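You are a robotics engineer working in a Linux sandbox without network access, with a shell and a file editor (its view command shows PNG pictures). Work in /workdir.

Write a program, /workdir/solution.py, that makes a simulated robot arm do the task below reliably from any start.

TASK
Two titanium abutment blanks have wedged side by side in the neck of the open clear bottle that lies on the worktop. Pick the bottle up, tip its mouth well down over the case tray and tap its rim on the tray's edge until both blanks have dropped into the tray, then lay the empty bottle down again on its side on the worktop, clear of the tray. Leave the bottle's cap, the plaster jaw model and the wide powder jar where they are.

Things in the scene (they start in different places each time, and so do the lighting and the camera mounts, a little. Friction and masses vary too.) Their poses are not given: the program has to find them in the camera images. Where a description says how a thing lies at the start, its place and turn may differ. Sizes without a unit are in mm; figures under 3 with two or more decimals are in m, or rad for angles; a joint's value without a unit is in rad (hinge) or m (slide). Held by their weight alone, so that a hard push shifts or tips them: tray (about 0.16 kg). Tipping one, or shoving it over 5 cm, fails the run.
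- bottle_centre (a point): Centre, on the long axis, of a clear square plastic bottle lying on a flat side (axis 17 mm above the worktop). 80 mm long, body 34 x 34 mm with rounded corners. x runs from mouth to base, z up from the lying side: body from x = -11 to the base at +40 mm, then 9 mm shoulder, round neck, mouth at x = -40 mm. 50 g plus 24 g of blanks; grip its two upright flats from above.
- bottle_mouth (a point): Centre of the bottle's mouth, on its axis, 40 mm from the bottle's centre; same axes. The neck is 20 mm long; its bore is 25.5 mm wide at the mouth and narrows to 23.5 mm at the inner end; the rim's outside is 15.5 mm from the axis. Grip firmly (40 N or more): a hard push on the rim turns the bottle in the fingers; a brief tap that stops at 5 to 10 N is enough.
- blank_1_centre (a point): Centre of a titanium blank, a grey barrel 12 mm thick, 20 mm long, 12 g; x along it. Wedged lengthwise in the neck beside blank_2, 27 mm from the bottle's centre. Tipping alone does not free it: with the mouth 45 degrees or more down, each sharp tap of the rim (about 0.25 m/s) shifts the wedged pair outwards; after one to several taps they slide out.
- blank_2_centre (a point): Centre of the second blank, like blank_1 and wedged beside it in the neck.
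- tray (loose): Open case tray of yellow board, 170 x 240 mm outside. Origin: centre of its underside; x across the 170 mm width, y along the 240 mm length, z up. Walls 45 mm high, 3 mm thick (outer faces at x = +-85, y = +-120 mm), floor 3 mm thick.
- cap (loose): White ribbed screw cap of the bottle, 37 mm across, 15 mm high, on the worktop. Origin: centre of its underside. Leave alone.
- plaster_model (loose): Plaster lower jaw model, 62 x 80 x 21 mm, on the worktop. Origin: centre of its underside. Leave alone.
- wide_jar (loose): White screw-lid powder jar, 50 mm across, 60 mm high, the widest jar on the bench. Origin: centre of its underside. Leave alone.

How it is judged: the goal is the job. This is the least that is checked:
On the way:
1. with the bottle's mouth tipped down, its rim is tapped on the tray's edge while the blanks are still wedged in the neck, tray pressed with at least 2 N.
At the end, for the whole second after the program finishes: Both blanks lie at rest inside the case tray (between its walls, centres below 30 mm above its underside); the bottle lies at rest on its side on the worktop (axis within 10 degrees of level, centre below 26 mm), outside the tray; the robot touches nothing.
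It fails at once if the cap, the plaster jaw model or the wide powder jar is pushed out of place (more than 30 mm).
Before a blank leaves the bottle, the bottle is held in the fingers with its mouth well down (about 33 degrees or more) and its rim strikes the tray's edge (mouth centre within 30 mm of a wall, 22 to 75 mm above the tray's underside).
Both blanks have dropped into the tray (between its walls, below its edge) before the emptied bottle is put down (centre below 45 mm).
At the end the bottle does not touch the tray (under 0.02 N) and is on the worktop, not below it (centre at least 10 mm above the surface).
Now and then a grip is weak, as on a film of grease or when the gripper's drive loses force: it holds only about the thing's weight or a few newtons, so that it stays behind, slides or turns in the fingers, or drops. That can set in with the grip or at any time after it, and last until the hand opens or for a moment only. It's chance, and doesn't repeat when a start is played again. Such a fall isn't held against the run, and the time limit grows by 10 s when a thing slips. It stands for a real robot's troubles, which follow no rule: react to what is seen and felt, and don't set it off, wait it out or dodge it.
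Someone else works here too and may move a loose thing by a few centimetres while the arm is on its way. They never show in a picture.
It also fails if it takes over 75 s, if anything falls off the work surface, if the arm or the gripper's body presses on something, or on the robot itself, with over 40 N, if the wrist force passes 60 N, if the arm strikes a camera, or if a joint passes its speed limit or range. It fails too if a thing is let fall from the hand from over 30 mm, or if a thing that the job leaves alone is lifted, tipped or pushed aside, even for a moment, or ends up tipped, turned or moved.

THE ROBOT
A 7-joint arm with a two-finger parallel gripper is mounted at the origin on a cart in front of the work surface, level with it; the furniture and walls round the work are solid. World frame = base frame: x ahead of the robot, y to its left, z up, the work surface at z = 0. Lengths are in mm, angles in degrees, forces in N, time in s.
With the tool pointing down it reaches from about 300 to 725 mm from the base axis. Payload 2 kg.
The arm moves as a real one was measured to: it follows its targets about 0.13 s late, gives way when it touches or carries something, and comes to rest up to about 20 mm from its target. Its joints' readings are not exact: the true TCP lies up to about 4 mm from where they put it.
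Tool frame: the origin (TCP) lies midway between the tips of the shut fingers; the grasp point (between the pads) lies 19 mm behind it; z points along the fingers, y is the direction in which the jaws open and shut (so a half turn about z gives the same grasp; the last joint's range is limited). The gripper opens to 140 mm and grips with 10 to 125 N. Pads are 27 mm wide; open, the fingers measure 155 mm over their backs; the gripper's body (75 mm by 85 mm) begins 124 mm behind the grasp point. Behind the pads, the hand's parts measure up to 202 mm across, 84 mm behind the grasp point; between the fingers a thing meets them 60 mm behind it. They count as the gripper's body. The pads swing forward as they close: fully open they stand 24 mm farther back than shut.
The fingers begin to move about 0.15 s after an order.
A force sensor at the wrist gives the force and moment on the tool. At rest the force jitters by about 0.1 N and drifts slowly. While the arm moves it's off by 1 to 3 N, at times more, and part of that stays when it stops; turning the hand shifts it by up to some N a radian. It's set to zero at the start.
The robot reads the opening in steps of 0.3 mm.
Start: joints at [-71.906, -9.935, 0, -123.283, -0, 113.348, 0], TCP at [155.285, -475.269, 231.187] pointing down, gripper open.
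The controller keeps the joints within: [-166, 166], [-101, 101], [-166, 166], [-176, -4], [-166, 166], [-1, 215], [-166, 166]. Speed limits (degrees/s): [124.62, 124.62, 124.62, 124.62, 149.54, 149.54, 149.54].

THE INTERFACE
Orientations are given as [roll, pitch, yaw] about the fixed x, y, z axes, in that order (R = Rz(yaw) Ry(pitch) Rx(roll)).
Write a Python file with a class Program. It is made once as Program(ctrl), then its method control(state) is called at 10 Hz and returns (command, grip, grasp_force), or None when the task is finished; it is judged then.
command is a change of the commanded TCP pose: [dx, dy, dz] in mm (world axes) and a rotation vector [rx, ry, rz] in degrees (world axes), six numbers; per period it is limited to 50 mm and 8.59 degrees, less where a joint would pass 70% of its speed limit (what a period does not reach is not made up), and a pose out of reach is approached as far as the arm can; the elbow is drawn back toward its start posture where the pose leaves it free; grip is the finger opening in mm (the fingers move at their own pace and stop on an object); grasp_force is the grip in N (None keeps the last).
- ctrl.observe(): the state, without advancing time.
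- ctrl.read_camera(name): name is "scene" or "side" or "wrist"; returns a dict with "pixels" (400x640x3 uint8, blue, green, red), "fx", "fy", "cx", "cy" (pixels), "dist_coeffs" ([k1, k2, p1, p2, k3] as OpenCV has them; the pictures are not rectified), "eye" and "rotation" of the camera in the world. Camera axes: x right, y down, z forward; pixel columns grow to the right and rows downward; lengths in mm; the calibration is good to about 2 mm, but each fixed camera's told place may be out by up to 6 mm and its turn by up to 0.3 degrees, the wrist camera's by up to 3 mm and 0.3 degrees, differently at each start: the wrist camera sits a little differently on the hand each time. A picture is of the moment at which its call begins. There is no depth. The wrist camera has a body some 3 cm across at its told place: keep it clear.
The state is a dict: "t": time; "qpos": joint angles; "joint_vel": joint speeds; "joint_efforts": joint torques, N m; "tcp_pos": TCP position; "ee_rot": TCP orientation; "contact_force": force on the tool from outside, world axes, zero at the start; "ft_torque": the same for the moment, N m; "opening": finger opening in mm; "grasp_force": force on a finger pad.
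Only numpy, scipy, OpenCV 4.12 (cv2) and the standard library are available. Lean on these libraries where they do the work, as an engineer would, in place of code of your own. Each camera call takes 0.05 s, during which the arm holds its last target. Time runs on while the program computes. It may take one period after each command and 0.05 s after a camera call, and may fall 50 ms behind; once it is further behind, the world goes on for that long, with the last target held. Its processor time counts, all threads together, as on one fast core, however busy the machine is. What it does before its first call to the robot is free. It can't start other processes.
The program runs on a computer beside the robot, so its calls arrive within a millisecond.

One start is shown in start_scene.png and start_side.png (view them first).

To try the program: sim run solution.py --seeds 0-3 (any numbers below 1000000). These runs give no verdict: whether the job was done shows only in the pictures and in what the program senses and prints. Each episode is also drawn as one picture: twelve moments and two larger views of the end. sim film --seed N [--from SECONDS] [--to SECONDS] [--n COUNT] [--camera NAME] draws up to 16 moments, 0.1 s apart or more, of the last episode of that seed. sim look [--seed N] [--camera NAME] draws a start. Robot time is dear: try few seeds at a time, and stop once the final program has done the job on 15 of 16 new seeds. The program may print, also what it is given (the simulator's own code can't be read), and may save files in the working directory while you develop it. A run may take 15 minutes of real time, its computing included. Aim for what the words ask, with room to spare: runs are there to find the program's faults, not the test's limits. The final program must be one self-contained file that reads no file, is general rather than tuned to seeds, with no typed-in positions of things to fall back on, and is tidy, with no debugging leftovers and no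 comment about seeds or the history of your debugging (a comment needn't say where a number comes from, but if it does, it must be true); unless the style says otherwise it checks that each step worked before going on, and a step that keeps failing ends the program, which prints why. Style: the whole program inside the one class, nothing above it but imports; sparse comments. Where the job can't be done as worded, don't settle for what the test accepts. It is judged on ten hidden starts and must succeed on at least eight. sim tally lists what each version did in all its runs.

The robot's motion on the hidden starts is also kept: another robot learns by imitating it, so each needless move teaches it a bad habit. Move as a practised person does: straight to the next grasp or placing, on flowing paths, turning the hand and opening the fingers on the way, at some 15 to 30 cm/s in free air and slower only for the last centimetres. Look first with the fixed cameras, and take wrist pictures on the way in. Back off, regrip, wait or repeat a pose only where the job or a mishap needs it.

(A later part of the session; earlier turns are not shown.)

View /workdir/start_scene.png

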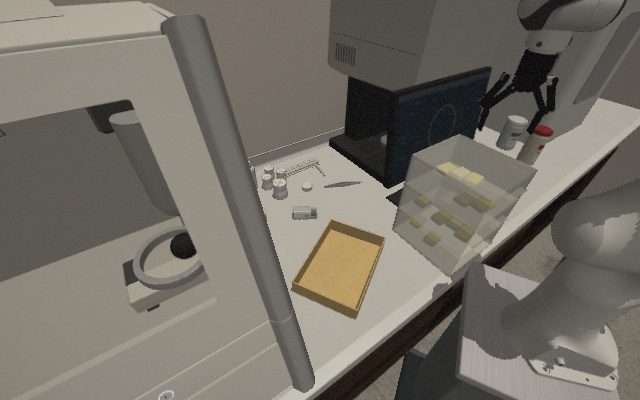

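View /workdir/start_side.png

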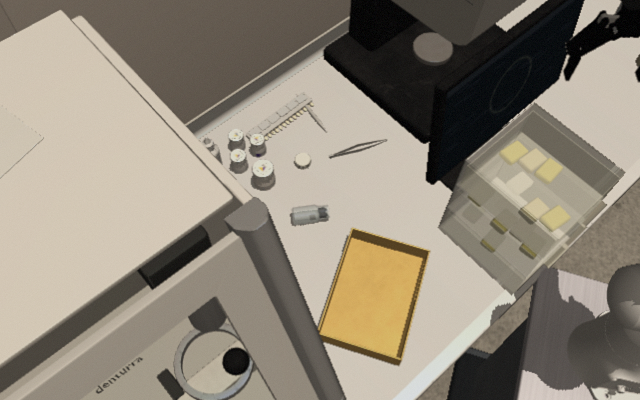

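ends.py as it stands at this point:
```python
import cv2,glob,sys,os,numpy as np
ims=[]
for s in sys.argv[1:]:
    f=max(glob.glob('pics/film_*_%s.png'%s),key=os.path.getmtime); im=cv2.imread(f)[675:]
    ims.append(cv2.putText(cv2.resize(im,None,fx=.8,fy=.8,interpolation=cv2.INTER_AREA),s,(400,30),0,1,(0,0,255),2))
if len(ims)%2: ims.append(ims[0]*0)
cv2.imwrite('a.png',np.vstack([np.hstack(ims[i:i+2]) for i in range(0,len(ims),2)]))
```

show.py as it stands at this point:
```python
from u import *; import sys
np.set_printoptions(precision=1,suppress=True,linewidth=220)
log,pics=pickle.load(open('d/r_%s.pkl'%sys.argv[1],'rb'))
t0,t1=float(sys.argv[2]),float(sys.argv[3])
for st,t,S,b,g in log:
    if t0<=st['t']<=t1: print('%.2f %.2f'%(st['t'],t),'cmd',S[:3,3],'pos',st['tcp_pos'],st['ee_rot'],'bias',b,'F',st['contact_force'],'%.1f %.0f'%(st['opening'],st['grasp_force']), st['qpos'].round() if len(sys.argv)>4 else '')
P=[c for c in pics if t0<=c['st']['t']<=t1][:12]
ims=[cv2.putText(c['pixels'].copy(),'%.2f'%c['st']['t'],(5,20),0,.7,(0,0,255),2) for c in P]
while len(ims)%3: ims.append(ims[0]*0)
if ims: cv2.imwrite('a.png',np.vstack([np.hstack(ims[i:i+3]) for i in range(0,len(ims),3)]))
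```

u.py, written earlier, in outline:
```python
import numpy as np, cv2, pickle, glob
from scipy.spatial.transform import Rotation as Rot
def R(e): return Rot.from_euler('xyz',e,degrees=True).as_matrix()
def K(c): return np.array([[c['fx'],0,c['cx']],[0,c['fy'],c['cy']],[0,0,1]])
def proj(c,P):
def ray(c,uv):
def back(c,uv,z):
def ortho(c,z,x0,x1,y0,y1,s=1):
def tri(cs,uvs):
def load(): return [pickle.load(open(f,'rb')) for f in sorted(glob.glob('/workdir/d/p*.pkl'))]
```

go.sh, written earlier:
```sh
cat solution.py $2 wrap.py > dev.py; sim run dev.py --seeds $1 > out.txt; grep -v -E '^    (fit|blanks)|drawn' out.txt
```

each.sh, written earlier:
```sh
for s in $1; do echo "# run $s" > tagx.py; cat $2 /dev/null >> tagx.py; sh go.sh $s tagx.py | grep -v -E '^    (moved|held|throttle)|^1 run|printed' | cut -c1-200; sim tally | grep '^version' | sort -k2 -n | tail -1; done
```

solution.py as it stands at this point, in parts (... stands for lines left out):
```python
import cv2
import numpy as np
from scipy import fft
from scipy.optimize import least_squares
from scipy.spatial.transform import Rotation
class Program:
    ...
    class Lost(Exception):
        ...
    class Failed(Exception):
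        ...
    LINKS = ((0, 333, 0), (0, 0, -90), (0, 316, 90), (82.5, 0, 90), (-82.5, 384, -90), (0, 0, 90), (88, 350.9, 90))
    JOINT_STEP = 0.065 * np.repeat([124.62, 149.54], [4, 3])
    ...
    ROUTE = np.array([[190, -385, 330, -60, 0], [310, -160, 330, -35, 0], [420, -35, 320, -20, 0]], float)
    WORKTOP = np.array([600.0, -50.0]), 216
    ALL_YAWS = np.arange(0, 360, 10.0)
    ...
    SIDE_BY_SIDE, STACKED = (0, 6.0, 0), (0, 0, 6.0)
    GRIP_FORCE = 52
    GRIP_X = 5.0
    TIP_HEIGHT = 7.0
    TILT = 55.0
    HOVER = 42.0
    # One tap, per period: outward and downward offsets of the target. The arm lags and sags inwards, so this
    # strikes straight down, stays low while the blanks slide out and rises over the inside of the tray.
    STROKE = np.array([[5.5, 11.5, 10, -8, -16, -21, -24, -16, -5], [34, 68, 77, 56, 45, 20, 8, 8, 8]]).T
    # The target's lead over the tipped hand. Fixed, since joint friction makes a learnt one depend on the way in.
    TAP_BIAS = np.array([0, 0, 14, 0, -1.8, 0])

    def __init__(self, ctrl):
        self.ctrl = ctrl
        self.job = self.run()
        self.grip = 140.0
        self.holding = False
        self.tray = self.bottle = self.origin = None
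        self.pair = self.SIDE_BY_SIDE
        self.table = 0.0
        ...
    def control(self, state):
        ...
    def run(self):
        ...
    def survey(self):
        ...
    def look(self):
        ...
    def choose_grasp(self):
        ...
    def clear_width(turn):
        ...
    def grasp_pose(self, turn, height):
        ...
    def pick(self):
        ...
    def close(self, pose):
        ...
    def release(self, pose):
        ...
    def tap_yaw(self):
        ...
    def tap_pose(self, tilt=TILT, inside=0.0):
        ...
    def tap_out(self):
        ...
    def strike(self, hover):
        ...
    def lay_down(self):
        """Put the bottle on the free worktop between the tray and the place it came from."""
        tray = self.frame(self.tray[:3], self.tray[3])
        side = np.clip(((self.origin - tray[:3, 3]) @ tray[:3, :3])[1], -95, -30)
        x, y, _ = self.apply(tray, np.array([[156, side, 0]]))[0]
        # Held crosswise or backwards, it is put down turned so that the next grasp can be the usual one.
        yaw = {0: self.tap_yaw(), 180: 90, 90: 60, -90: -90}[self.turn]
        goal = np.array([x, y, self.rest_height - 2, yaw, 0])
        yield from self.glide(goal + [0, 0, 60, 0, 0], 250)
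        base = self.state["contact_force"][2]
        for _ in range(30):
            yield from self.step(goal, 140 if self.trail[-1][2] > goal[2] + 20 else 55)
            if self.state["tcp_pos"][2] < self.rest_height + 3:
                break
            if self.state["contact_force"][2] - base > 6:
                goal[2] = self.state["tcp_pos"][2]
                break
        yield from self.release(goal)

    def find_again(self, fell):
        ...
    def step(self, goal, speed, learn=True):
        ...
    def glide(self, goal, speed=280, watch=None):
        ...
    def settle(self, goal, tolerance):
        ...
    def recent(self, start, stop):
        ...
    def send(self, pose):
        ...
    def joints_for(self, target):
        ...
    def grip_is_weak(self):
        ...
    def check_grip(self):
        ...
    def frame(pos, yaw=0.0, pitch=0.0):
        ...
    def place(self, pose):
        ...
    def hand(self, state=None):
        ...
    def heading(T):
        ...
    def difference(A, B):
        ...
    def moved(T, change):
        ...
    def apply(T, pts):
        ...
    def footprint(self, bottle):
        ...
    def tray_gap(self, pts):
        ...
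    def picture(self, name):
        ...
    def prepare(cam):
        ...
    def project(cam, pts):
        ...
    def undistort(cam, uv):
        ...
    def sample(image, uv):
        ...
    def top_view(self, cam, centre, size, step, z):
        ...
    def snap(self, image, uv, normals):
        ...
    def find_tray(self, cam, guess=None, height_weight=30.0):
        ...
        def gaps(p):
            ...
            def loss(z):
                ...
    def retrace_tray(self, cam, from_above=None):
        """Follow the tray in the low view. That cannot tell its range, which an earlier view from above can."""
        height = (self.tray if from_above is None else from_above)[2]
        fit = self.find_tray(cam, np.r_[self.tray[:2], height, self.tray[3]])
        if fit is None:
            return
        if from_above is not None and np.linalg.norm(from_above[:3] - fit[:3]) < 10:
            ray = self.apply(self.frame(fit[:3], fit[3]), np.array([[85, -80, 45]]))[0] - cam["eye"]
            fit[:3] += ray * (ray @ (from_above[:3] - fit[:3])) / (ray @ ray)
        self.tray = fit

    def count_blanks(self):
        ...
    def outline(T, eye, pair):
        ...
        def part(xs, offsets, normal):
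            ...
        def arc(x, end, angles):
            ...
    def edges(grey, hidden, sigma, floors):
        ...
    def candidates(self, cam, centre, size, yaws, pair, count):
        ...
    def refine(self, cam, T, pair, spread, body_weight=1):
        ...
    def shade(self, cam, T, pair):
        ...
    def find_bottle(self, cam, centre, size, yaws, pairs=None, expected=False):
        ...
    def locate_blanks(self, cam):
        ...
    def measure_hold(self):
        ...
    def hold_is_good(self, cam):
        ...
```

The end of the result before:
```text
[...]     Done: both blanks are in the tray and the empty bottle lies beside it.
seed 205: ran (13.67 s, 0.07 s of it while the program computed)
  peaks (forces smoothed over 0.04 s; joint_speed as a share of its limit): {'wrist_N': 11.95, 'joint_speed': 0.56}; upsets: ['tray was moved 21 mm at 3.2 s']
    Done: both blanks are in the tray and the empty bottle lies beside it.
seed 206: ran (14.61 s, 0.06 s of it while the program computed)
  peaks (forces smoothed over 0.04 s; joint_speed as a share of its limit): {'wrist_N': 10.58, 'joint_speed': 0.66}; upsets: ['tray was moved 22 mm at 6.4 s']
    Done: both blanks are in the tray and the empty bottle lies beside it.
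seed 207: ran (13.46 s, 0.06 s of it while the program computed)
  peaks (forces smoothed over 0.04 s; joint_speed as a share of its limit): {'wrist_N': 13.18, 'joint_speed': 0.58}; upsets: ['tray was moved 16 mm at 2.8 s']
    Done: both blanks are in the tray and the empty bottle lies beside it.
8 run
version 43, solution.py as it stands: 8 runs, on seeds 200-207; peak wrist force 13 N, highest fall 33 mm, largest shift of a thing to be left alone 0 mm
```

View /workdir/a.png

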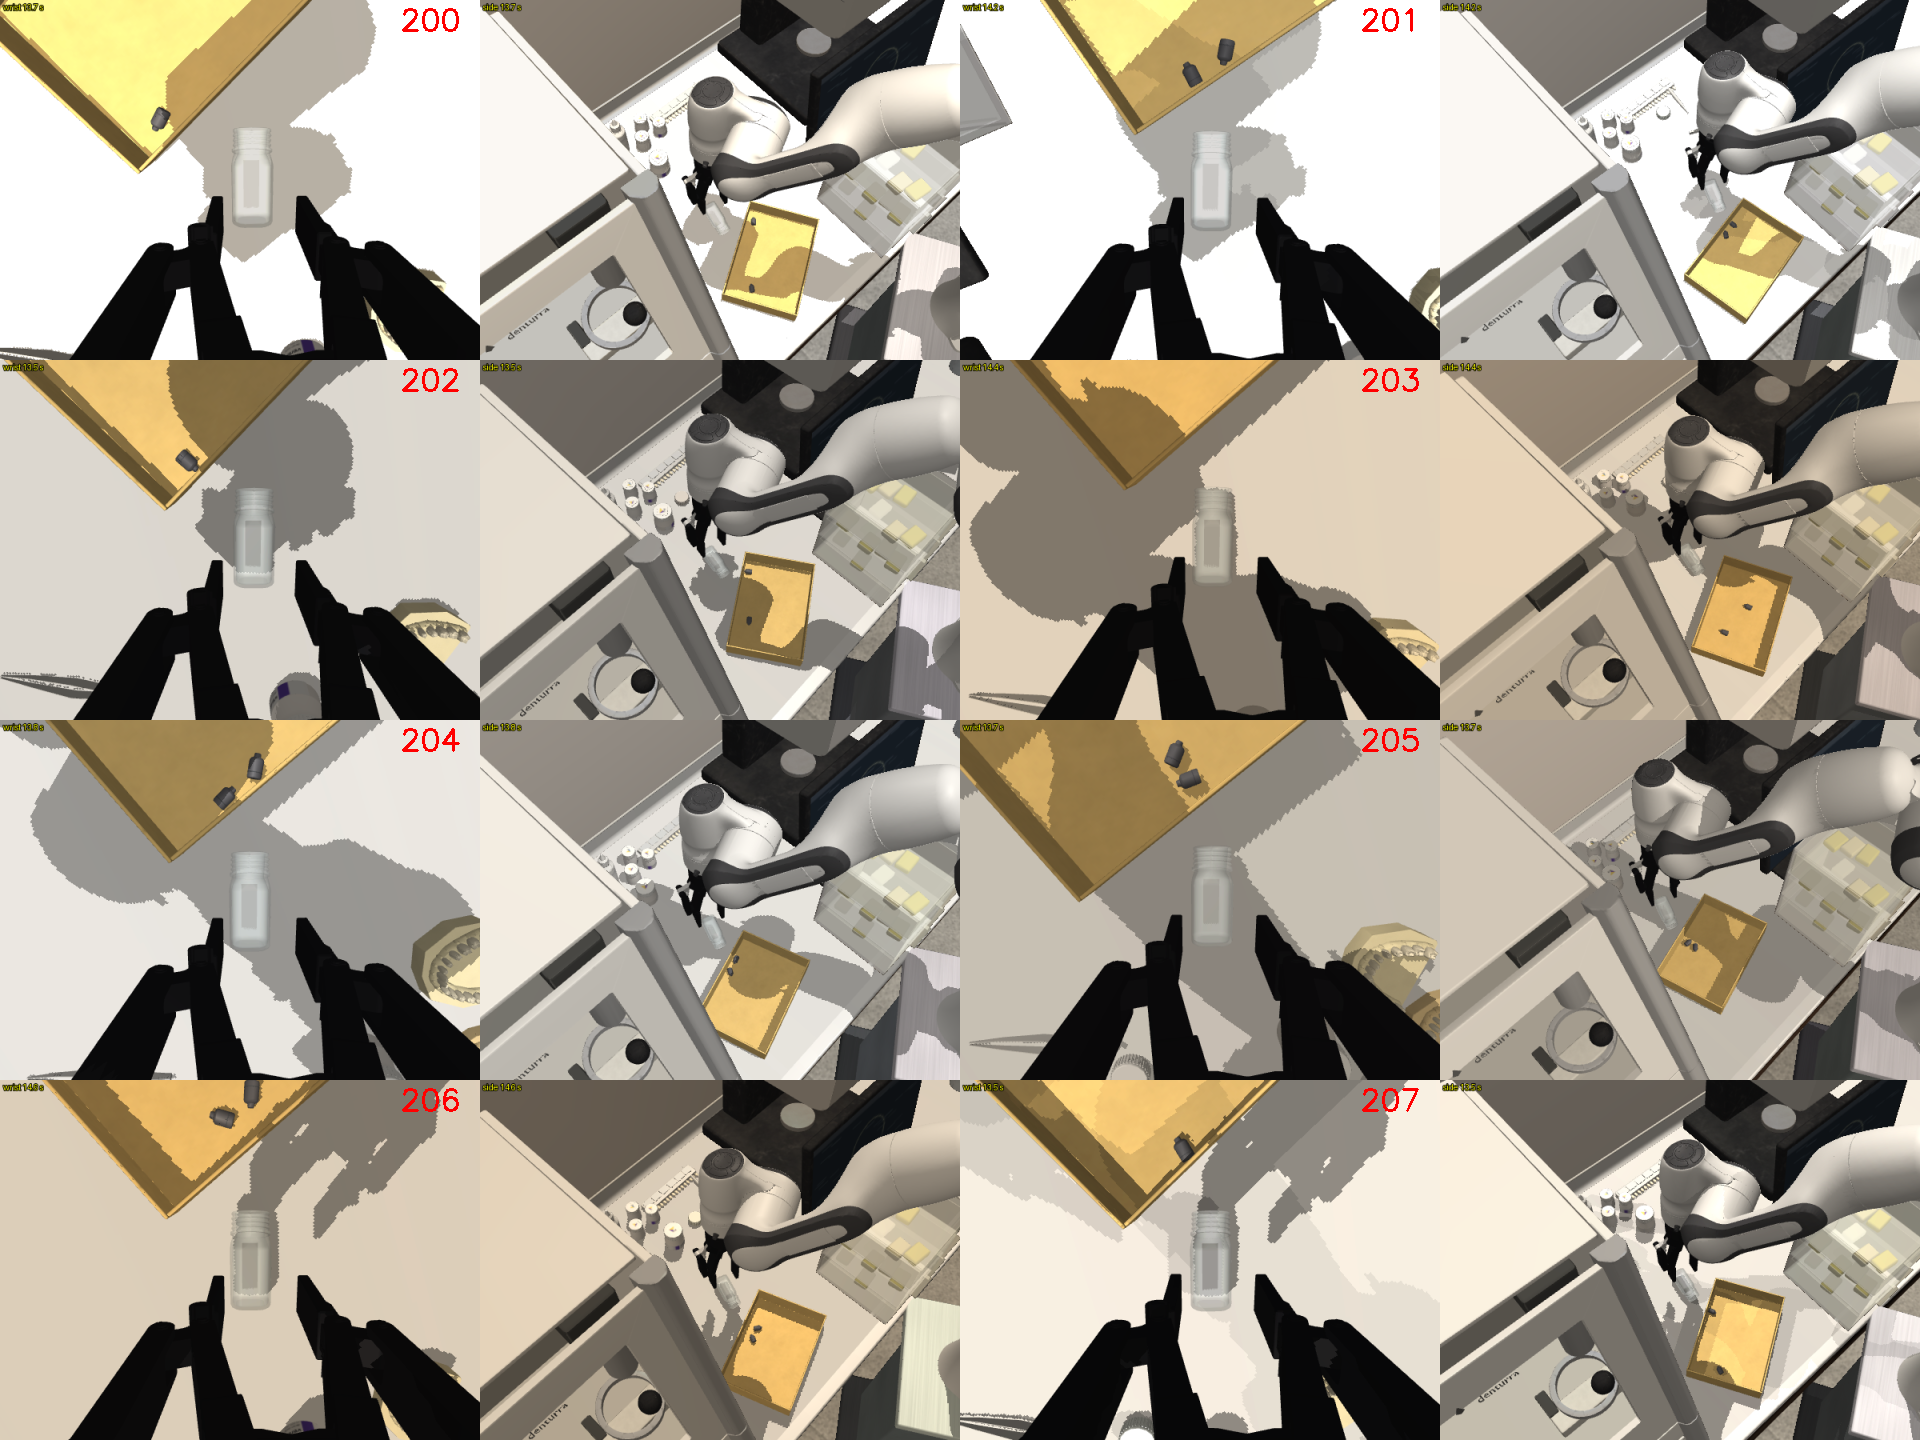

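```bash
cd /workdir && sim run solution.py --seeds 208-215 | grep -v -E 'drawn|printed'; sim tally | grep stands; python3 ends.py $(seq 208 215); sim film --seed 200 --from 9 --to 13.6 --n 8 --camera side
```

View /workdir/a.png

```text
seed 208: ran (14.66 s, 0.06 s of it while the program computed)
  peaks (forces smoothed over 0.04 s; joint_speed as a share of its limit): {'wrist_N': 10.99, 'joint_speed': 0.66}
    Done: both blanks are in the tray and the empty bottle lies beside it.
seed 209: ran (14.06 s, 0.06 s of it while the program computed)
  peaks (forces smoothed over 0.04 s; joint_speed as a share of its limit): {'wrist_N': 12.11, 'joint_speed': 0.66}
    Done: both blanks are in the tray and the empty bottle lies beside it.
seed 210: ran (14.4 s)
  peaks (forces smoothed over 0.04 s; joint_speed as a share of its limit): {'wrist_N': 11.69, 'joint_speed': 0.66}; upsets: ['tray was moved 23 mm at 4.2 s']
    Done: both blanks are in the tray and the empty bottle lies beside it.
seed 211: ran (14.77 s, 0.22 s of it while the program computed)
  peaks (forces smoothed over 0.04 s; joint_speed as a share of its limit): {'wrist_N': 12.31, 'joint_speed': 0.63}; upsets: ['tray was moved 22 mm at 4.1 s']
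    Done: both blanks are in the tray and the empty bottle lies beside it.
seed 212: ran (22.93 s, 0.88 s of it while the program computed)
  peaks (forces smoothed over 0.04 s; joint_speed as a share of its limit): {'wrist_N': 8.05, 'joint_speed': 0.65}
    Stopped: the hand cannot be brought round the bottle
seed 213: ran (17.87 s, 0.17 s of it while the program computed)
  peaks (forces smoothed over 0.04 s; joint_speed as a share of its limit): {'wrist_N': 12.07, 'joint_speed': 0.51}
    Done: both blanks are in the tray and the empty bottle lies beside it.
seed 214: ran (14.35 s)
  peaks (forces smoothed over 0.04 s; joint_speed as a share of its limit): {'wrist_N': 5.68, 'joint_speed': 0.5}; upsets: ['tray was moved 24 mm at 3.3 s']
    Done: both blanks are in the tray and the empty bottle lies beside it.
seed 215: ran (13.96 s, 0.06 s of it while the program computed)
  peaks (forces smoothed over 0.04 s; joint_speed as a share of its limit): {'wrist_N': 11.06, 'joint_speed': 0.66}; upsets: ['tray was moved 25 mm at 3.0 s']
    Done: both blanks are in the tray and the empty bottle lies beside it.
8 run
version 43, solution.py as it stands: 16 runs, on seeds 200-215; peak wrist force 13 N, highest fall 66 mm, largest shift of a thing to be left alone 0 mm
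picture: /workdir/pics/part_8_200.png
```

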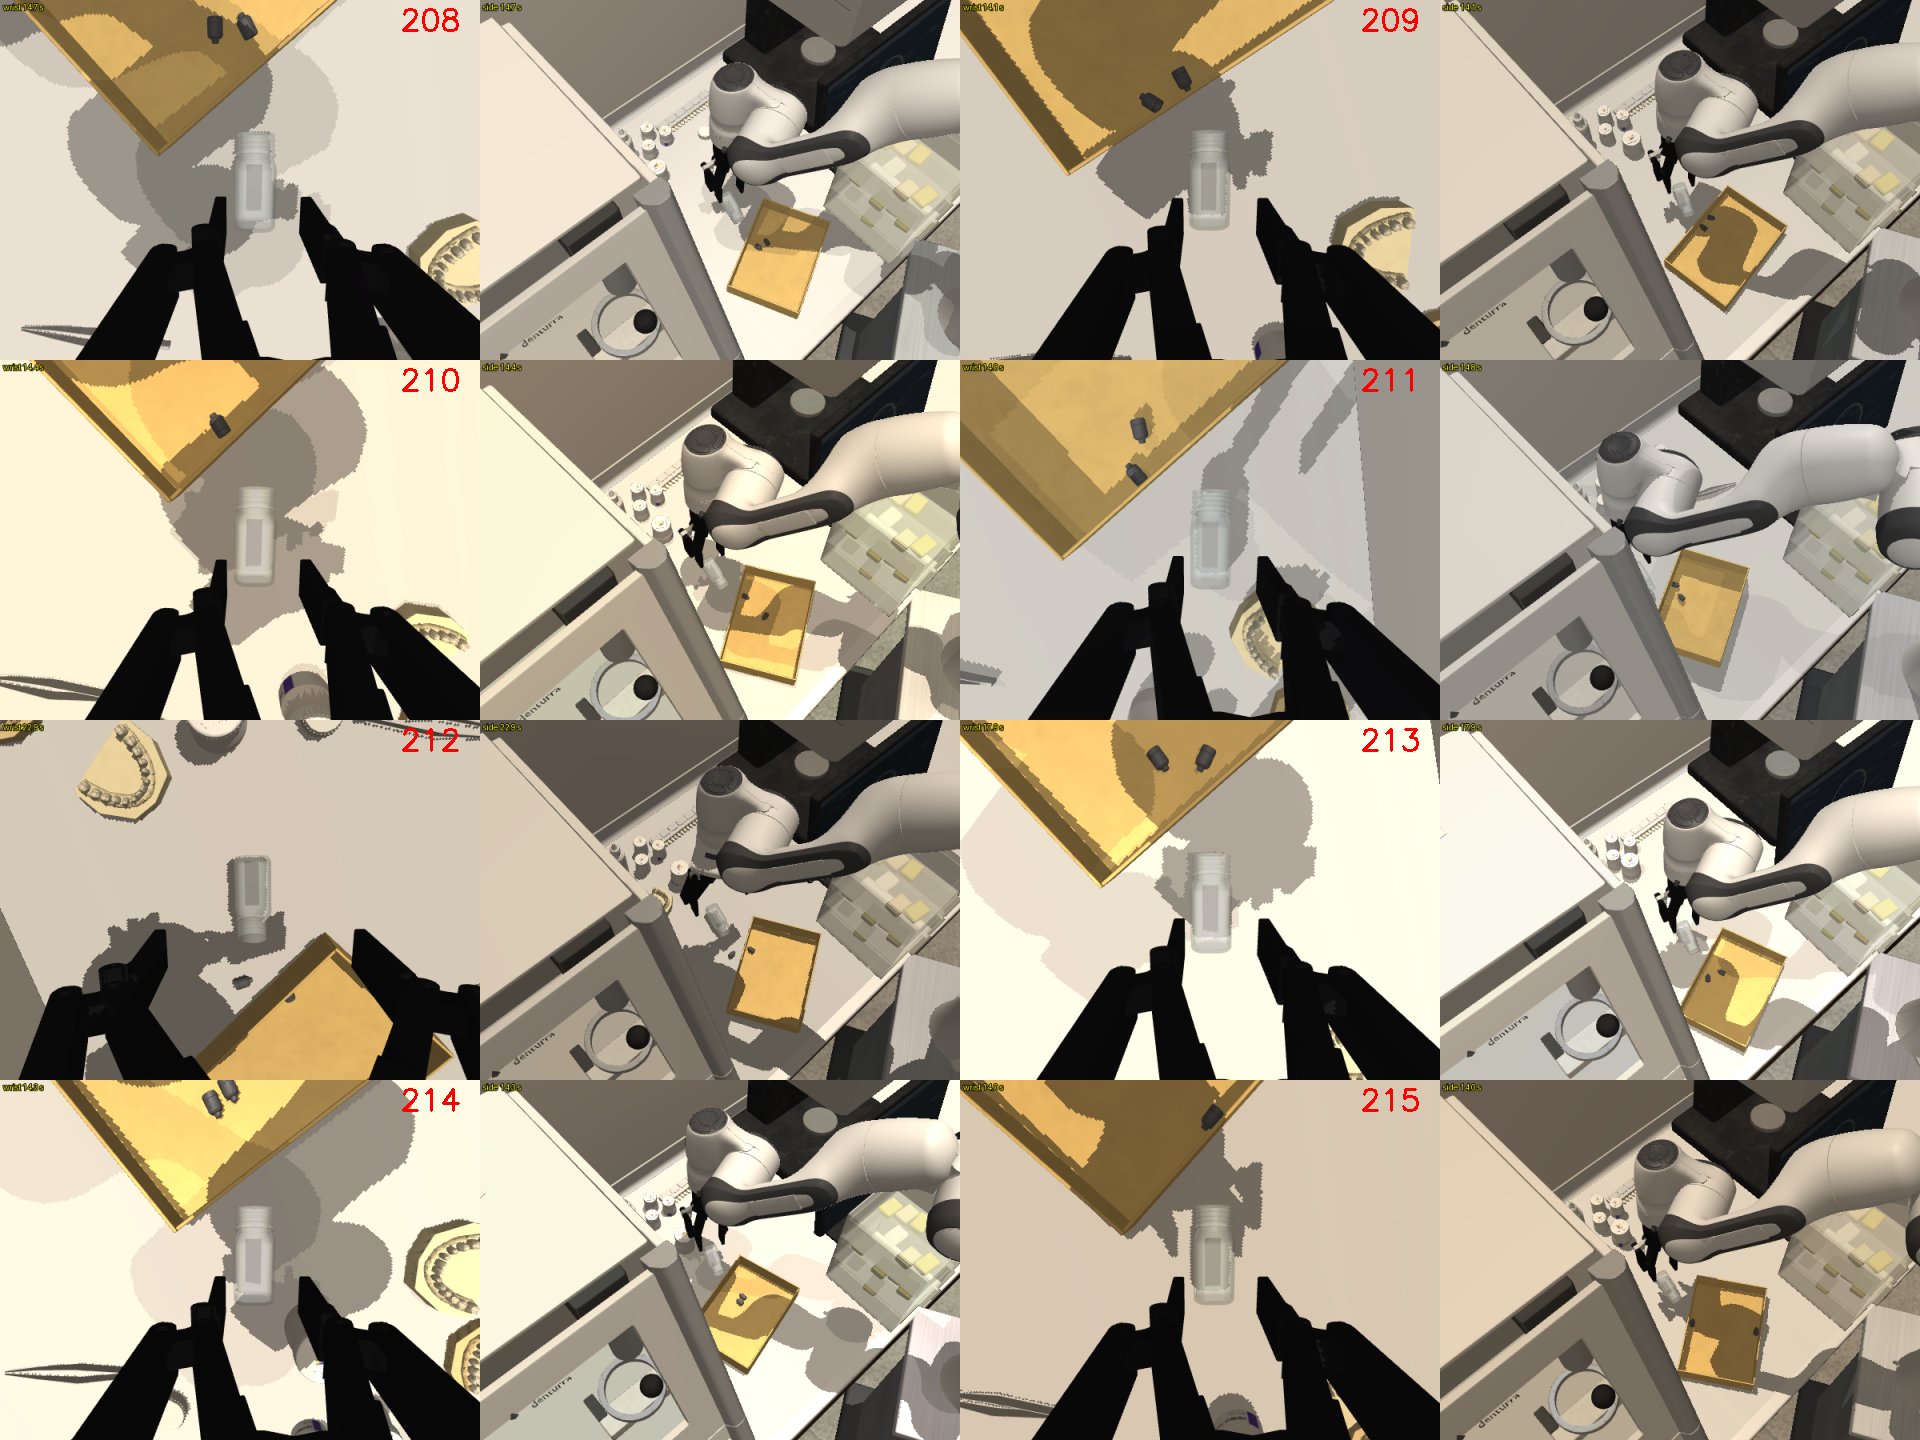

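```bash
cd /workdir && sim film --seed 212 --from 4.6 --to 9.1 --n 16 --camera wrist; sim film --seed 213 --from 2 --to 14 --n 16 --camera wrist
```

View /workdir/pics/part_9_212.png

View /workdir/pics/part_10_213.png

View /workdir/pics/part_8_200.png

```text
picture: /workdir/pics/part_9_212.png
picture: /workdir/pics/part_10_213.png
```

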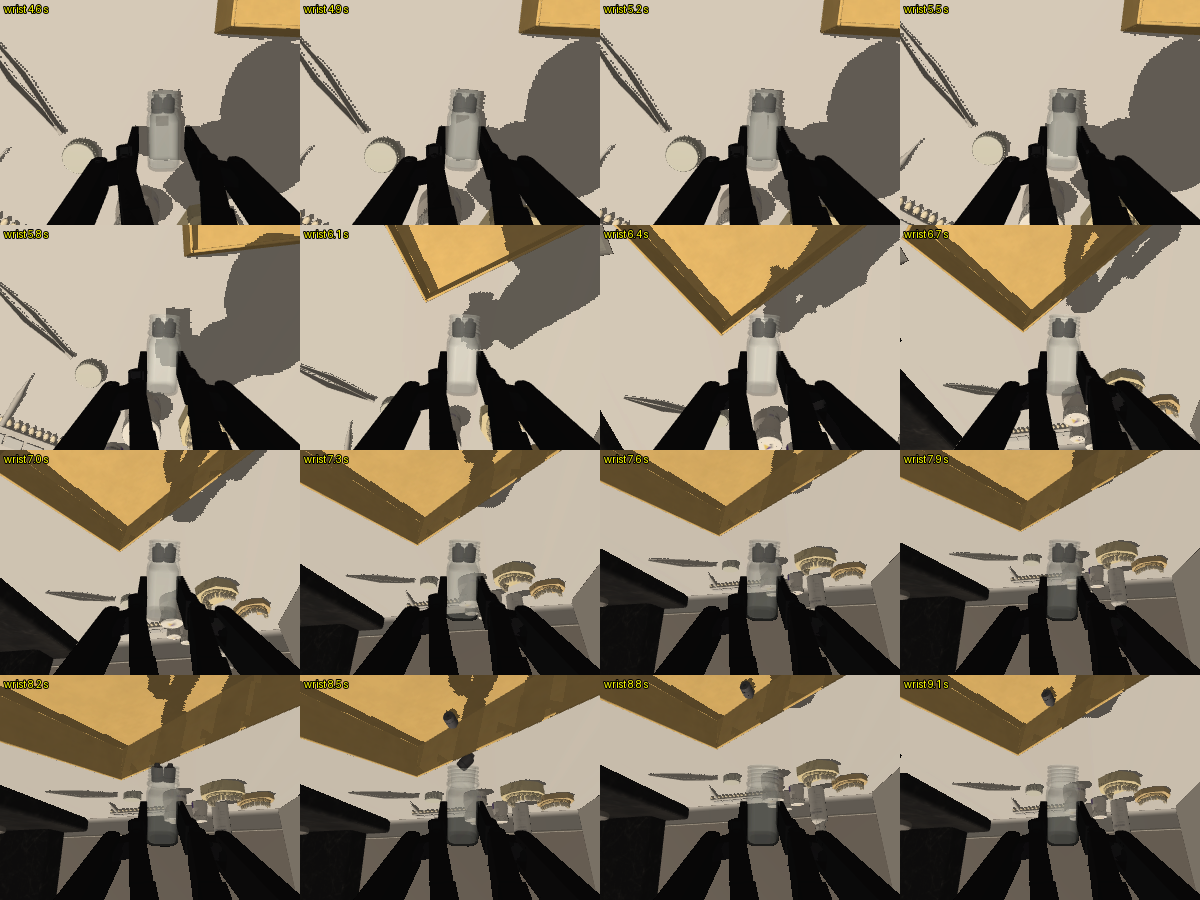

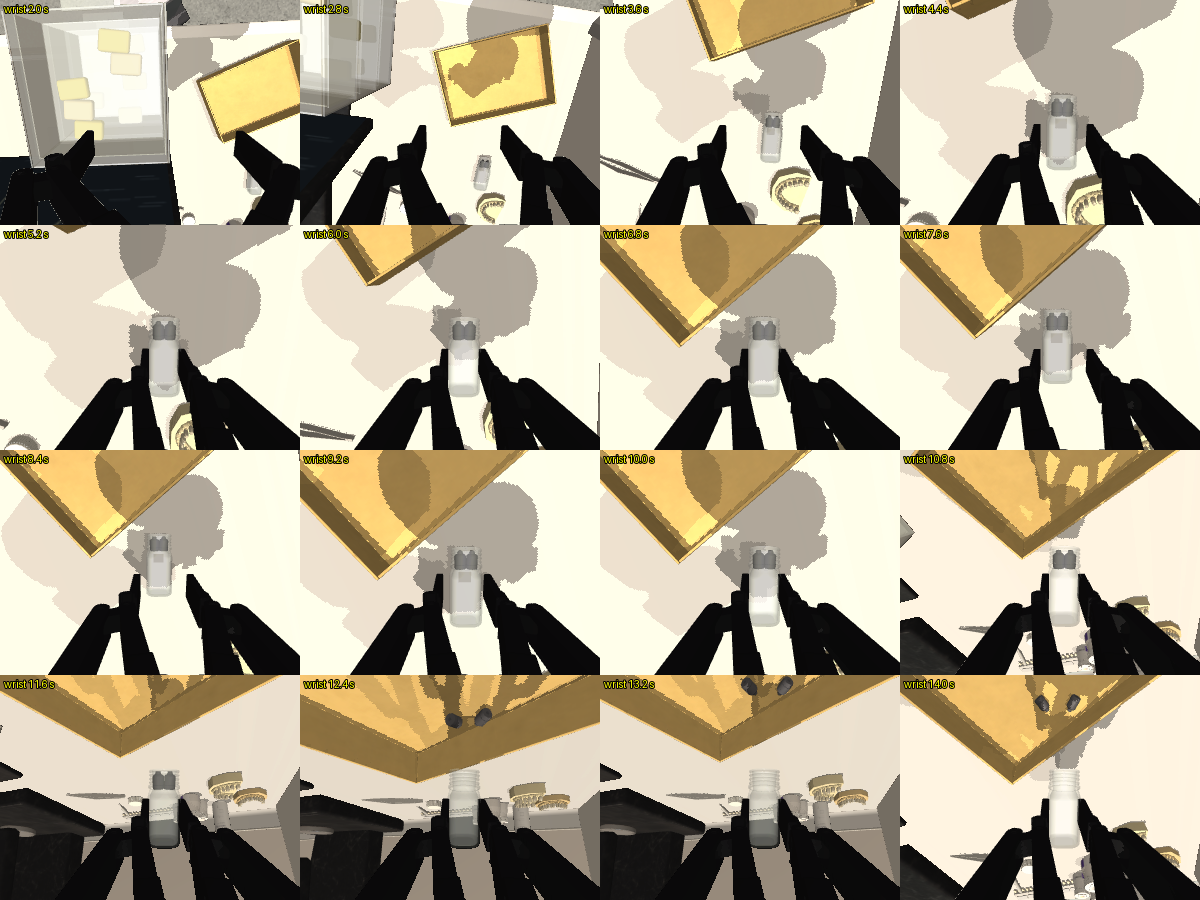

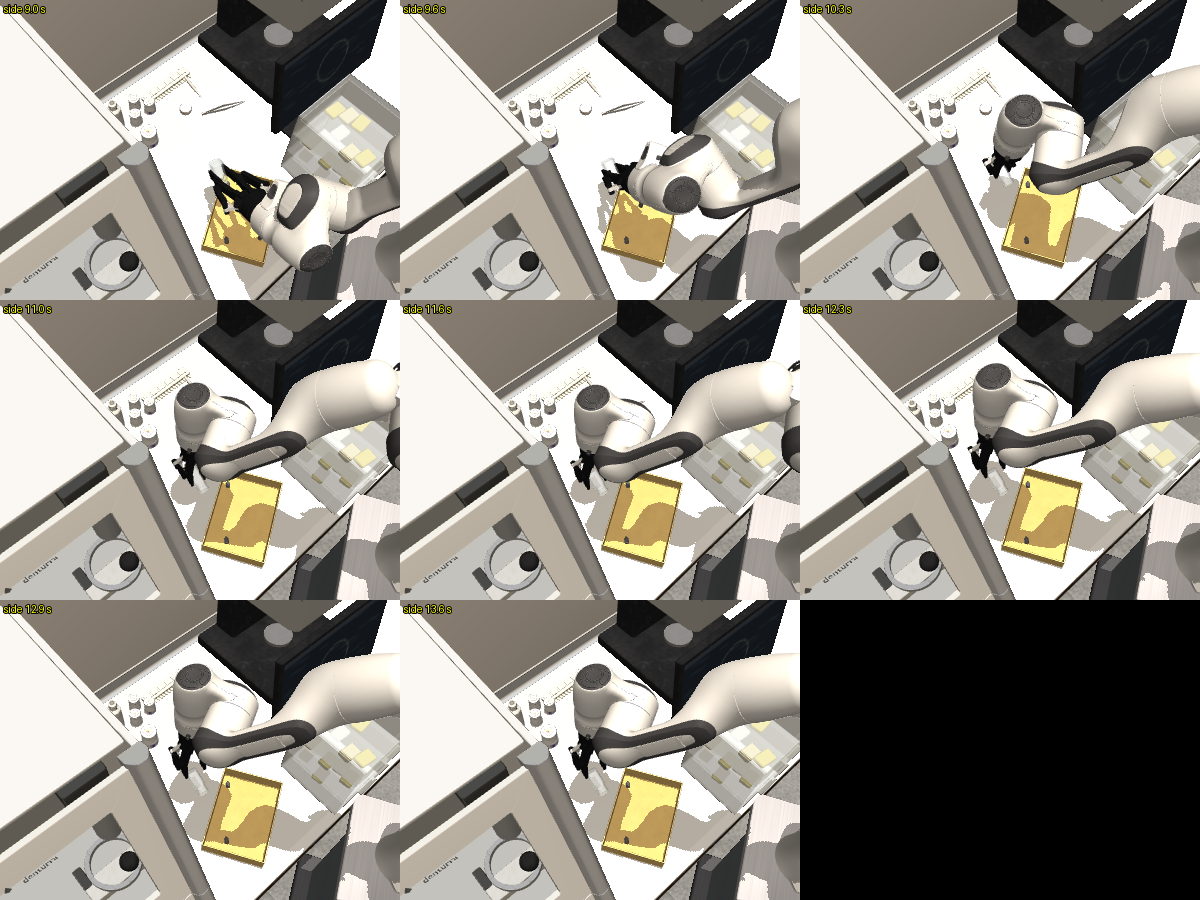

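```bash
cd /workdir && sh go.sh 212 | cut -c1-200 | head -20; T=$(grep -o 'tag [0-9]*' out.txt | cut -c5-); python3 show.py $T 6.8 8.8 q | cut -c1-250; python3 - $T <<'E'
from u import *; import sys
np.set_printoptions(precision=1,suppress=True,linewidth=200)
log,pics=pickle.load(open('d/r_%s.pkl'%sys.argv[1],'rb'))
for c in pics[:16]: print(c['name'],round(c['st']['t'],2),c['eye'],c['mem'].get('tray'),c['mem'].get('table'))
E
```

```text
seed 212: ran (13.65 s, 0.05 s of it while the program computed)
  peaks (forces smoothed over 0.04 s; joint_speed as a share of its limit): {'wrist_N': 11.87, 'joint_speed': 0.65}
  printed:
    held [-9.1  0.5  5.7] [-0.4227078  -0.71528259  2.8646107 ]
    throttle 5.8 1.06
    throttle 6.0 1.21
    moved [ 0.   0.1 -0.1]
    throttle 6.0 1.3
    throttle 6.2 1.05
    moved [-0.1 -0.1  0. ]
    moved [ 0.  -0.1 -0.1]
    TAP 8.7 True 2.1/18.6/-1 4.1/2.5/7 6.4/1.8/2 2.9/2.9/-1 -4.4/9.6/-2 -7.1/24.7/0 -4.5/39.5/0 [462.  -14.3  -7.3   2.9]
    Done: both blanks are in the tray and the empty bottle lies beside it.
    tag 4347
1 run
6.80 6.80 cmd [560.5 -61.4 127.7] pos [567.4 -66.  113.5] [179.5 -28.8 -41.3] bias [-0.5  0.1 13.1 -0.  -1.6  0.1] F [-0.2  0.2 -0.6] 32.2 51 [  -6.   -3.    5. -143.  -47.  155.   80.]
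6.90 6.90 cmd [560.3 -59.8 130.1] pos [565.8 -63.  114.7] [179.5 -32.3 -41.4] bias [-0.4  0.  13.4 -0.  -1.7  0. ] F [ 0.1 -0.3 -0.9] 32.2 51 [  -7.   -4.    6. -144.  -56.  155.   90.]
7.00 7.00 cmd [560.1 -58.3 132.4] pos [565.3 -59.1 115.8] [-180.   -35.8  -41.5] bias [-0.3  0.  13.5 -0.  -1.7  0. ] F [ 0.5 -0.1  0.2] 32.2 51 [  -7.   -5.    8. -146.  -65.  155.   99.]
7.10 7.10 cmd [559.8 -56.8 134.7] pos [564.4 -55.6 116.4] [-179.5  -39.   -41.6] bias [-0.2  0.  13.6 -0.  -1.7  0. ] F [ 0.3 -1.1 -0.8] 32.2 51 [  -8.   -5.    9. -147.  -73.  154.  108.]
7.20 7.20 cmd [559.6 -55.4 136.7] pos [562.9 -54.4 117.1] [-179.4  -42.2  -41.8] bias [-0.2  0.  13.7 -0.  -1.7  0. ] F [ 0.5 -0.7 -1. ] 32.2 51 [  -8.   -5.   11. -147.  -80.  152.  116.]
7.30 7.35 cmd [558.8 -55.6 138.9] pos [561.5 -54.9 118.6] [-179.5  -45.6  -42. ] bias [-0.1  0.  13.8 -0.  -1.8  0. ] F [ 1.  -0.4 -1.8] 32.2 51 [  -8.   -5.   13. -148.  -86.  150.  123.]
7.45 7.45 cmd [557.9 -56.7 140.6] pos [559.2 -54.2 121.1] [-179.6  -49.5  -42.3] bias [-0.1  0.  13.8 -0.  -1.8  0. ] F [-0.3 -0.3 -0.3] 32.2 51 [  -7.   -5.   15. -149.  -91.  146.  130.]
7.55 7.55 cmd [557.1 -58.3 141.7] pos [558.9 -54.7 124.2] [-179.6  -51.6  -42.3] bias [-0.1  0.  13.9 -0.  -1.8  0. ] F [ 0.3 -0.5 -1.4] 32.2 51 [  -6.   -5.   15. -150.  -94.  144.  133.]
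7.65 7.65 cmd [556.5 -59.5 142.3] pos [558.2 -55.7 126.3] [-179.6  -53.2  -42.4] bias [-0.1  0.  13.9 -0.  -1.8  0. ] F [ 0.1 -0.2 -0.8] 32.2 51 [  -5.   -5.   15. -150.  -95.  142.  135.]
7.75 7.80 cmd [567.6 -61.9 105.5] pos [557.4 -56.2 127.1] [-179.6  -54.   -42.4] bias [-0.1  0.  13.9 -0.  -1.8  0. ] F [-0.1 -0.6 -0.9] 32.2 51 [  -5.   -5.   15. -151.  -96.  141.  136.]
7.90 7.90 cmd [573.6 -61.9  71.5] pos [558.5 -57.5 128.6] [-179.5  -54.8  -42.3] bias [-0.1  0.  13.9 -0.  -1.8  0. ] F [ 0.2 -0.3  0.2] 32.2 51 [  -4.   -5.   15. -151.  -97.  140.  138.]
8.00 8.00 cmd [572.1 -61.9  62.5] pos [562.1 -61.4 123.9] [-178.6  -56.3  -42.7] bias [-0.1  0.  13.9 -0.  -1.8  0. ] F [ 2.3 -0.4  2.3] 32.2 51 [  -4.   -4.   15. -151. -101.  139.  142.]
8.10 8.10 cmd [554.1 -61.9  83.5] pos [561.2 -65.5 102.7] [-178.4  -56.7  -43.1] bias [-0.1  0.  13.9 -0.  -1.8  0. ] F [-0.4 -2.9 -0.6] 32.2 51 [  -4.   -0.   15. -151. -105.  137.  146.]
8.20 8.20 cmd [546.1 -61.9  94.5] pos [563.2 -69.8  86.9] [-179.2  -57.3  -42.8] bias [-0.1  0.  13.9 -0.  -1.8  0. ] F [ 3.9 -4.4  7.2] 31.9 51 [  -4.    3.   15. -150. -107.  135.  149.]
8.30 8.30 cmd [541.1 -61.9 119.5] pos [565.3 -68.2  86.2] [-179.3  -57.5  -42.6] bias [-0.1  0.  13.9 -0.  -1.8  0. ] F [ 2.2 -1.4  2.1] 31.9 52 [  -3.    4.   14. -149. -107.  134.  149.]
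8.40 8.40 cmd [538.1 -61.9 131.5] pos [561.9 -65.1  87.1] [-178.9  -56.9  -43. ] bias [-0.1  0.  13.9 -0.  -1.8  0. ] F [ 1.4  0.1 -0.8] 31.9 52 [  -3.    3.   14. -150. -107.  135.  149.]
8.50 8.50 cmd [546.1 -61.9 131.5] pos [555.1 -63.   93.5] [-179.2  -56.   -43. ] bias [-0.1  0.  13.9 -0.  -1.8  0. ] F [-0.  -0.5 -1.5] 31.9 52 [  -2.    1.   14. -151. -104.  137.  146.]
8.60 8.60 cmd [557.1 -61.9 131.5] pos [552.3 -61.9 108.6] [-178.9  -56.   -43.1] bias [-0.1  0.  13.9 -0.  -1.8  0. ] F [1.7 0.2 0.1] 31.9 52 [  -2.   -2.   13. -152. -102.  138.  144.]
8.70 8.75 cmd [557.9 -58.7 140.8] pos [554.3 -61.8 123.7] [-178.1  -56.7  -43.4] bias [ 0.5  1.5 13.4  0.3 -0.9 -0.1] F [0.1 0.1 0.3] 31.9 52 [  -1.   -5.   13. -152. -102.  138.  143.]
side 0.0 [ 434.8  487.7 1210.4] None 0.0
wrist 2.2 [277.  -71.2 545.8] [449.3  -0.1  -0.    2.4] 0.0
wrist 2.55 [332.6 -33.4 527.4] [461.4  -3.2  -5.5   3.2] -5.525878915069732
wrist 2.9 [399.8 -69.7 469.4] [462.8  -3.3  -4.9   3. ] -4.924589840657763
wrist 3.25 [ 466.6 -116.1  406.2] [461.3  -5.3  -6.1   3.1] -6.056690755591777
wrist 3.6 [ 531.9 -159.1  344.9] [460.9  -3.8  -7.3   2.9] -7.278735644869461
wrist 3.95 [ 572.4 -182.5  280.5] [460.9  -3.8  -7.3   2.9] -7.278735644869461
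wrist 5.0 [ 580.6 -182.7  226.9] [460.9  -3.8  -7.3   2.9] -7.278735644869461
wrist 6.05 [512.4 -79.  285.9] [460.9  -3.8  -7.3   2.9] -7.278735644869461
wrist 7.3 [390.9  76.3 217.7] [460.9  -3.8  -7.3   2.9] -7.278735644869461
wrist 7.75 [379.1  84.9 194. ] [458.1  -9.6  -4.4   2.8] -7.278735644869461
wrist 8.7 [372.6  79.6 179.4] [462.  -14.3  -7.3   2.9] -7.278735644869461
side 12.25 [ 434.8  487.7 1210.4] [462.  -14.3  -7.3   2.9] -7.278735644869461
wrist 12.3 [559.6 -59.5 292.9] [462.  -14.3  -7.3   2.9] -7.278735644869461
```

```bash
cd /workdir && cat > t9.py <<'E'
from u import *; from dbg_version import Program; import sys,builtins
np.set_printoptions(precision=1,suppress=True,linewidth=200)
V=Program(None); rows=[]
for f in sorted(glob.glob('d/r_*.pkl')):
    log,pics=pickle.load(open(f,'rb'))
    L=[l[0] for l in log if -60<l[0]['ee_rot'][1]<-52 and l[0]['tcp_pos'][2]<100]
    if not L: continue
    low=min(L,key=lambda s:s['tcp_pos'][2]); t=low['t']
    W=[c for c in pics if c['name']=='wrist']
    c=[c for c in W if c['st']['t']<t][-1]; V.prepare(c)
    hi=[(W[i+1]['mem']['tray']) for i in range(len(W)-1) if W[i]['eye'][2]>400 and W[i]['st']['t']<4.5]
    above=hi[-1]; held=c['mem']['held']
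    rim=V.apply(V.hand(low)@held,np.array([[-40,0,-15.5]]))[0]
    fit=V.find_tray(c,np.r_[c['mem']['tray'][:2],above[2],c['mem']['tray'][3]])
    if fit is None: continue
    ray=V.apply(V.frame(fit[:3],fit[3]),np.array([[85,-80,45]]))[0]-c['eye']; ray/=np.linalg.norm(ray)
    d=above[:3]-fit[:3]; al=d@ray; cr=np.linalg.norm(d-al*ray); zs=np.array([h[2] for h in hi])
    zc=rim[2]-45
    print(f[4:8],'hi',zs,'|d| %.1f along %.1f cross %.1f'%(np.linalg.norm(d),al,cr),'contact %.1f  err last %.1f mean %.1f corr %.1f'%(zc,zc-zs[-1],zc-zs.mean(),zc-fit[2]-al*ray[2]))
E
python3 t9.py
```

```text
4211 hi [-1.1 -0.5 -1.  -1.3] |d| 2.7 along 2.0 cross 1.8 contact -3.7  err last -2.4 mean -2.7 corr -1.3
4233 hi [-3.5 -3.2 -2.8 -2.2] |d| 3.4 along 2.8 cross 1.8 contact -5.9  err last -3.6 mean -2.9 corr -2.1
4235 hi [-2.6 -2.3 -1.8 -2.6] |d| 3.9 along 0.3 cross 3.9 contact -3.7  err last -1.1 mean -1.4 corr -1.0
4265 hi [-1.5 -1.3 -1.  -1.1] |d| 31.2 along -3.8 cross 31.0 contact -2.7  err last -1.6 mean -1.5 corr -3.7
4267 hi [-4.5 -4.9 -6.4 -5.7] |d| 6.2 along -4.5 cross 4.2 contact -2.1  err last 3.6 mean 3.2 corr 1.2
4281 hi [-3.7 -3.2 -3.9 -4.5] |d| 2.4 along -1.5 cross 1.9 contact -5.1  err last -0.7 mean -1.3 corr -1.5
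4292 hi [-6.3 -6.6 -6.1 -4.7] |d| 4.6 along -2.2 cross 4.1 contact -10.8  err last -6.1 mean -4.8 corr -7.3
4296 hi [-2.5 -3.3 -4.6 -5.1] |d| 9.0 along -5.2 cross 7.4 contact -4.6  err last 0.5 mean -0.7 corr -2.4
4315 hi [0.9 0.5 1. ] |d| 8.9 along 7.3 cross 5.0 contact -3.9  err last -4.9 mean -4.7 corr -0.8
4347 hi [-5.5 -4.9 -6.1 -7.3] |d| 10.6 along -7.0 cross 7.9 contact -5.5  err last 1.8 mean 0.4 corr -2.0
4357 hi [-6.3 -6.4 -7.3] |d| 6.9 along -4.7 cross 5.1 contact -4.6  err last 2.7 mean 2.0 corr 0.1
4361 hi [-4.1 -3.6 -3.6 -3.9] |d| 3.5 along -2.0 cross 2.9 contact -4.7  err last -0.7 mean -0.9 corr -1.8
4378 hi [-3.6 -3.5 -3.3 -3.9] |d| 3.1 along -2.4 cross 2.0 contact -3.3  err last 0.6 mean 0.3 corr -0.7
4398 hi [-0.7 -0.4 -0.6 -1.6] |d| 3.2 along 1.2 cross 3.0 contact -13.6  err last -12.0 mean -12.8 corr -11.3
4399 hi [-1.1 -0.2 -0.9 -1.3] |d| 3.5 along 2.7 cross 2.2 contact -4.5  err last -3.2 mean -3.6 corr -1.7
4412 hi [-1.3 -2.  -1.8 -2.4] |d| 2.9 along -1.3 cross 2.6 contact -3.2  err last -0.7 mean -1.3 corr -1.5
4439 hi [-1.6 -1.4 -2.3 -3. ] |d| 28.3 along -1.9 cross 28.2 contact -5.6  err last -2.6 mean -3.5 corr -3.6
4441 hi [-3.1 -2.6 -3.1 -3.1] |d| 20.4 along -16.8 cross 11.6 contact -10.5  err last -7.3 mean -7.5 corr -16.3
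4444 hi [-1.  -0.3 -0.3 -0.9] |d| 5.1 along 4.2 cross 2.9 contact -4.5  err last -3.7 mean -3.9 corr -1.3
4446 hi [-2.7 -2.7 -2.6] |d| 1.2 along 0.1 cross 1.2 contact -5.1  err last -2.5 mean -2.5 corr -2.5
4454 hi [-1.8 -1.1 -1.2 -1.6] |d| 2.5 along 2.0 cross 1.5 contact -4.3  err last -2.7 mean -2.8 corr -1.6
4486 hi [-0.6 -0.2 -0.3] |d| 3.6 along 2.9 cross 2.2 contact -4.3  err last -4.0 mean -3.9 corr -2.3
4499 hi [-4.9 -3.5 -5.1 -3.9] |d| 5.2 along -2.4 cross 4.6 contact -4.1  err last -0.2 mean 0.3 corr -1.5
4500 hi [-3.9 -2.6 -3.1 -3.1] |d| 2.7 along 2.2 cross 1.5 contact -6.8  err last -3.7 mean -3.6 corr -2.5
4535 hi [-3.4 -3.2 -3.1] |d| 4.2 along 3.5 cross 2.3 contact -5.6  err last -2.5 mean -2.4 corr -0.6
4540 hi [-5.6 -3.4 -6.1 -5.1] |d| 3.0 along 0.1 cross 3.0 contact -5.7  err last -0.6 mean -0.7 corr -0.6
4543 hi [-2.3 -1.9 -1.8 -2.1] |d| 1.0 along 0.2 cross 1.0 contact -3.5  err last -1.4 mean -1.5 corr -1.3
4551 hi [0.  0.5 0.  0.2] |d| 4.3 along 1.5 cross 4.1 contact -2.0  err last -2.1 mean -2.1 corr -1.3
```

```bash
cd /workdir && cp solution.py v43.py && python3 - <<'E'
s=open('dbg_version.py').read()
def R(a,b):
    global s
    assert s.count(a)==1,a
    s=s.replace(a,b)
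R("""        height = (self.tray if from_above is None else from_above)[2]
""","""        height = self.tray[2] if from_above is None else 0.25 * from_above[2] + 0.75 * self.TIPPED_LEVEL
""")
R("""    TAP_BIAS = np.array([0, 0, 14, 0, -1.8, 0])
""","""    TAP_BIAS = np.array([0, 0, 14, 0, -1.8, 0])
    # Height at which the worktop usually appears to the tipped hand; steadier than a height judged from above.
    TIPPED_LEVEL = -3.0
""")
R("[[156, side, 0]]","[[151, side, 0]]")
open('dbg_version.py','w').write(s)
E
sed '/# DBG/d' dbg_version.py > solution.py; awk 'length>120 {print FILENAME": "FNR}' solution.py; sh each.sh "212 214"
```

```text
seed 212: ran (13.6 s)
  peaks (forces smoothed over 0.04 s; joint_speed as a share of its limit): {'wrist_N': 10.78, 'joint_speed': 0.65}
    TAP 8.65 True 3.5/17.3/-1 3.5/-0.1/15 5.1/0.5/3 0.8/1.6/-1 -6.0/8.8/-2 -7.7/24.6/-1 -4.6/39.7/0 [458.1  -9.4  -3.7   2.9]
    Done: both blanks are in the tray and the empty bottle lies beside it.
    tag 4347
version 45, dev.py: 1 runs, on seeds 212; peak wrist force 11 N, highest fall 23 mm, largest shift of a thing to be left alone 0 mm
seed 214: ran (15.25 s, 0.05 s of it while the program computed)
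  peaks (forces smoothed over 0.04 s; joint_speed as a share of its limit): {'wrist_N': 12.06, 'joint_speed': 0.49}; upsets: ['tray was moved 24 mm at 3.4 s']
    TAP 9.35 True -2.0/14.5/-1 -4.6/-12.1/-5 -8.7/-22.1/-4 -7.7/-15.3/-4 -6.2/2.6/-2 -5.4/24.4/-1 -3.3/40.8/-1 [541.4   3.8  -2.7 -16. ]
    TAP 10.3 True 0.4/16.5/-2 4.5/-2.5/7 7.0/-1.7/-2 3.8/0.9/-4 -0.4/11.2/-3 -2.2/27.9/-0 -0.5/42.3/-1 [545.6   2.1  -2.7 -15. ]
    Done: both blanks are in the tray and the empty bottle lies beside it.
    WEAK [(5.6, 20, 33.0), (5.7, 19, 33.0)]
    tag 4371
version 46, dev.py: 1 runs, on seeds 214; peak wrist force 12 N, highest fall 29 mm, largest shift of a thing to be left alone 0 mm
```

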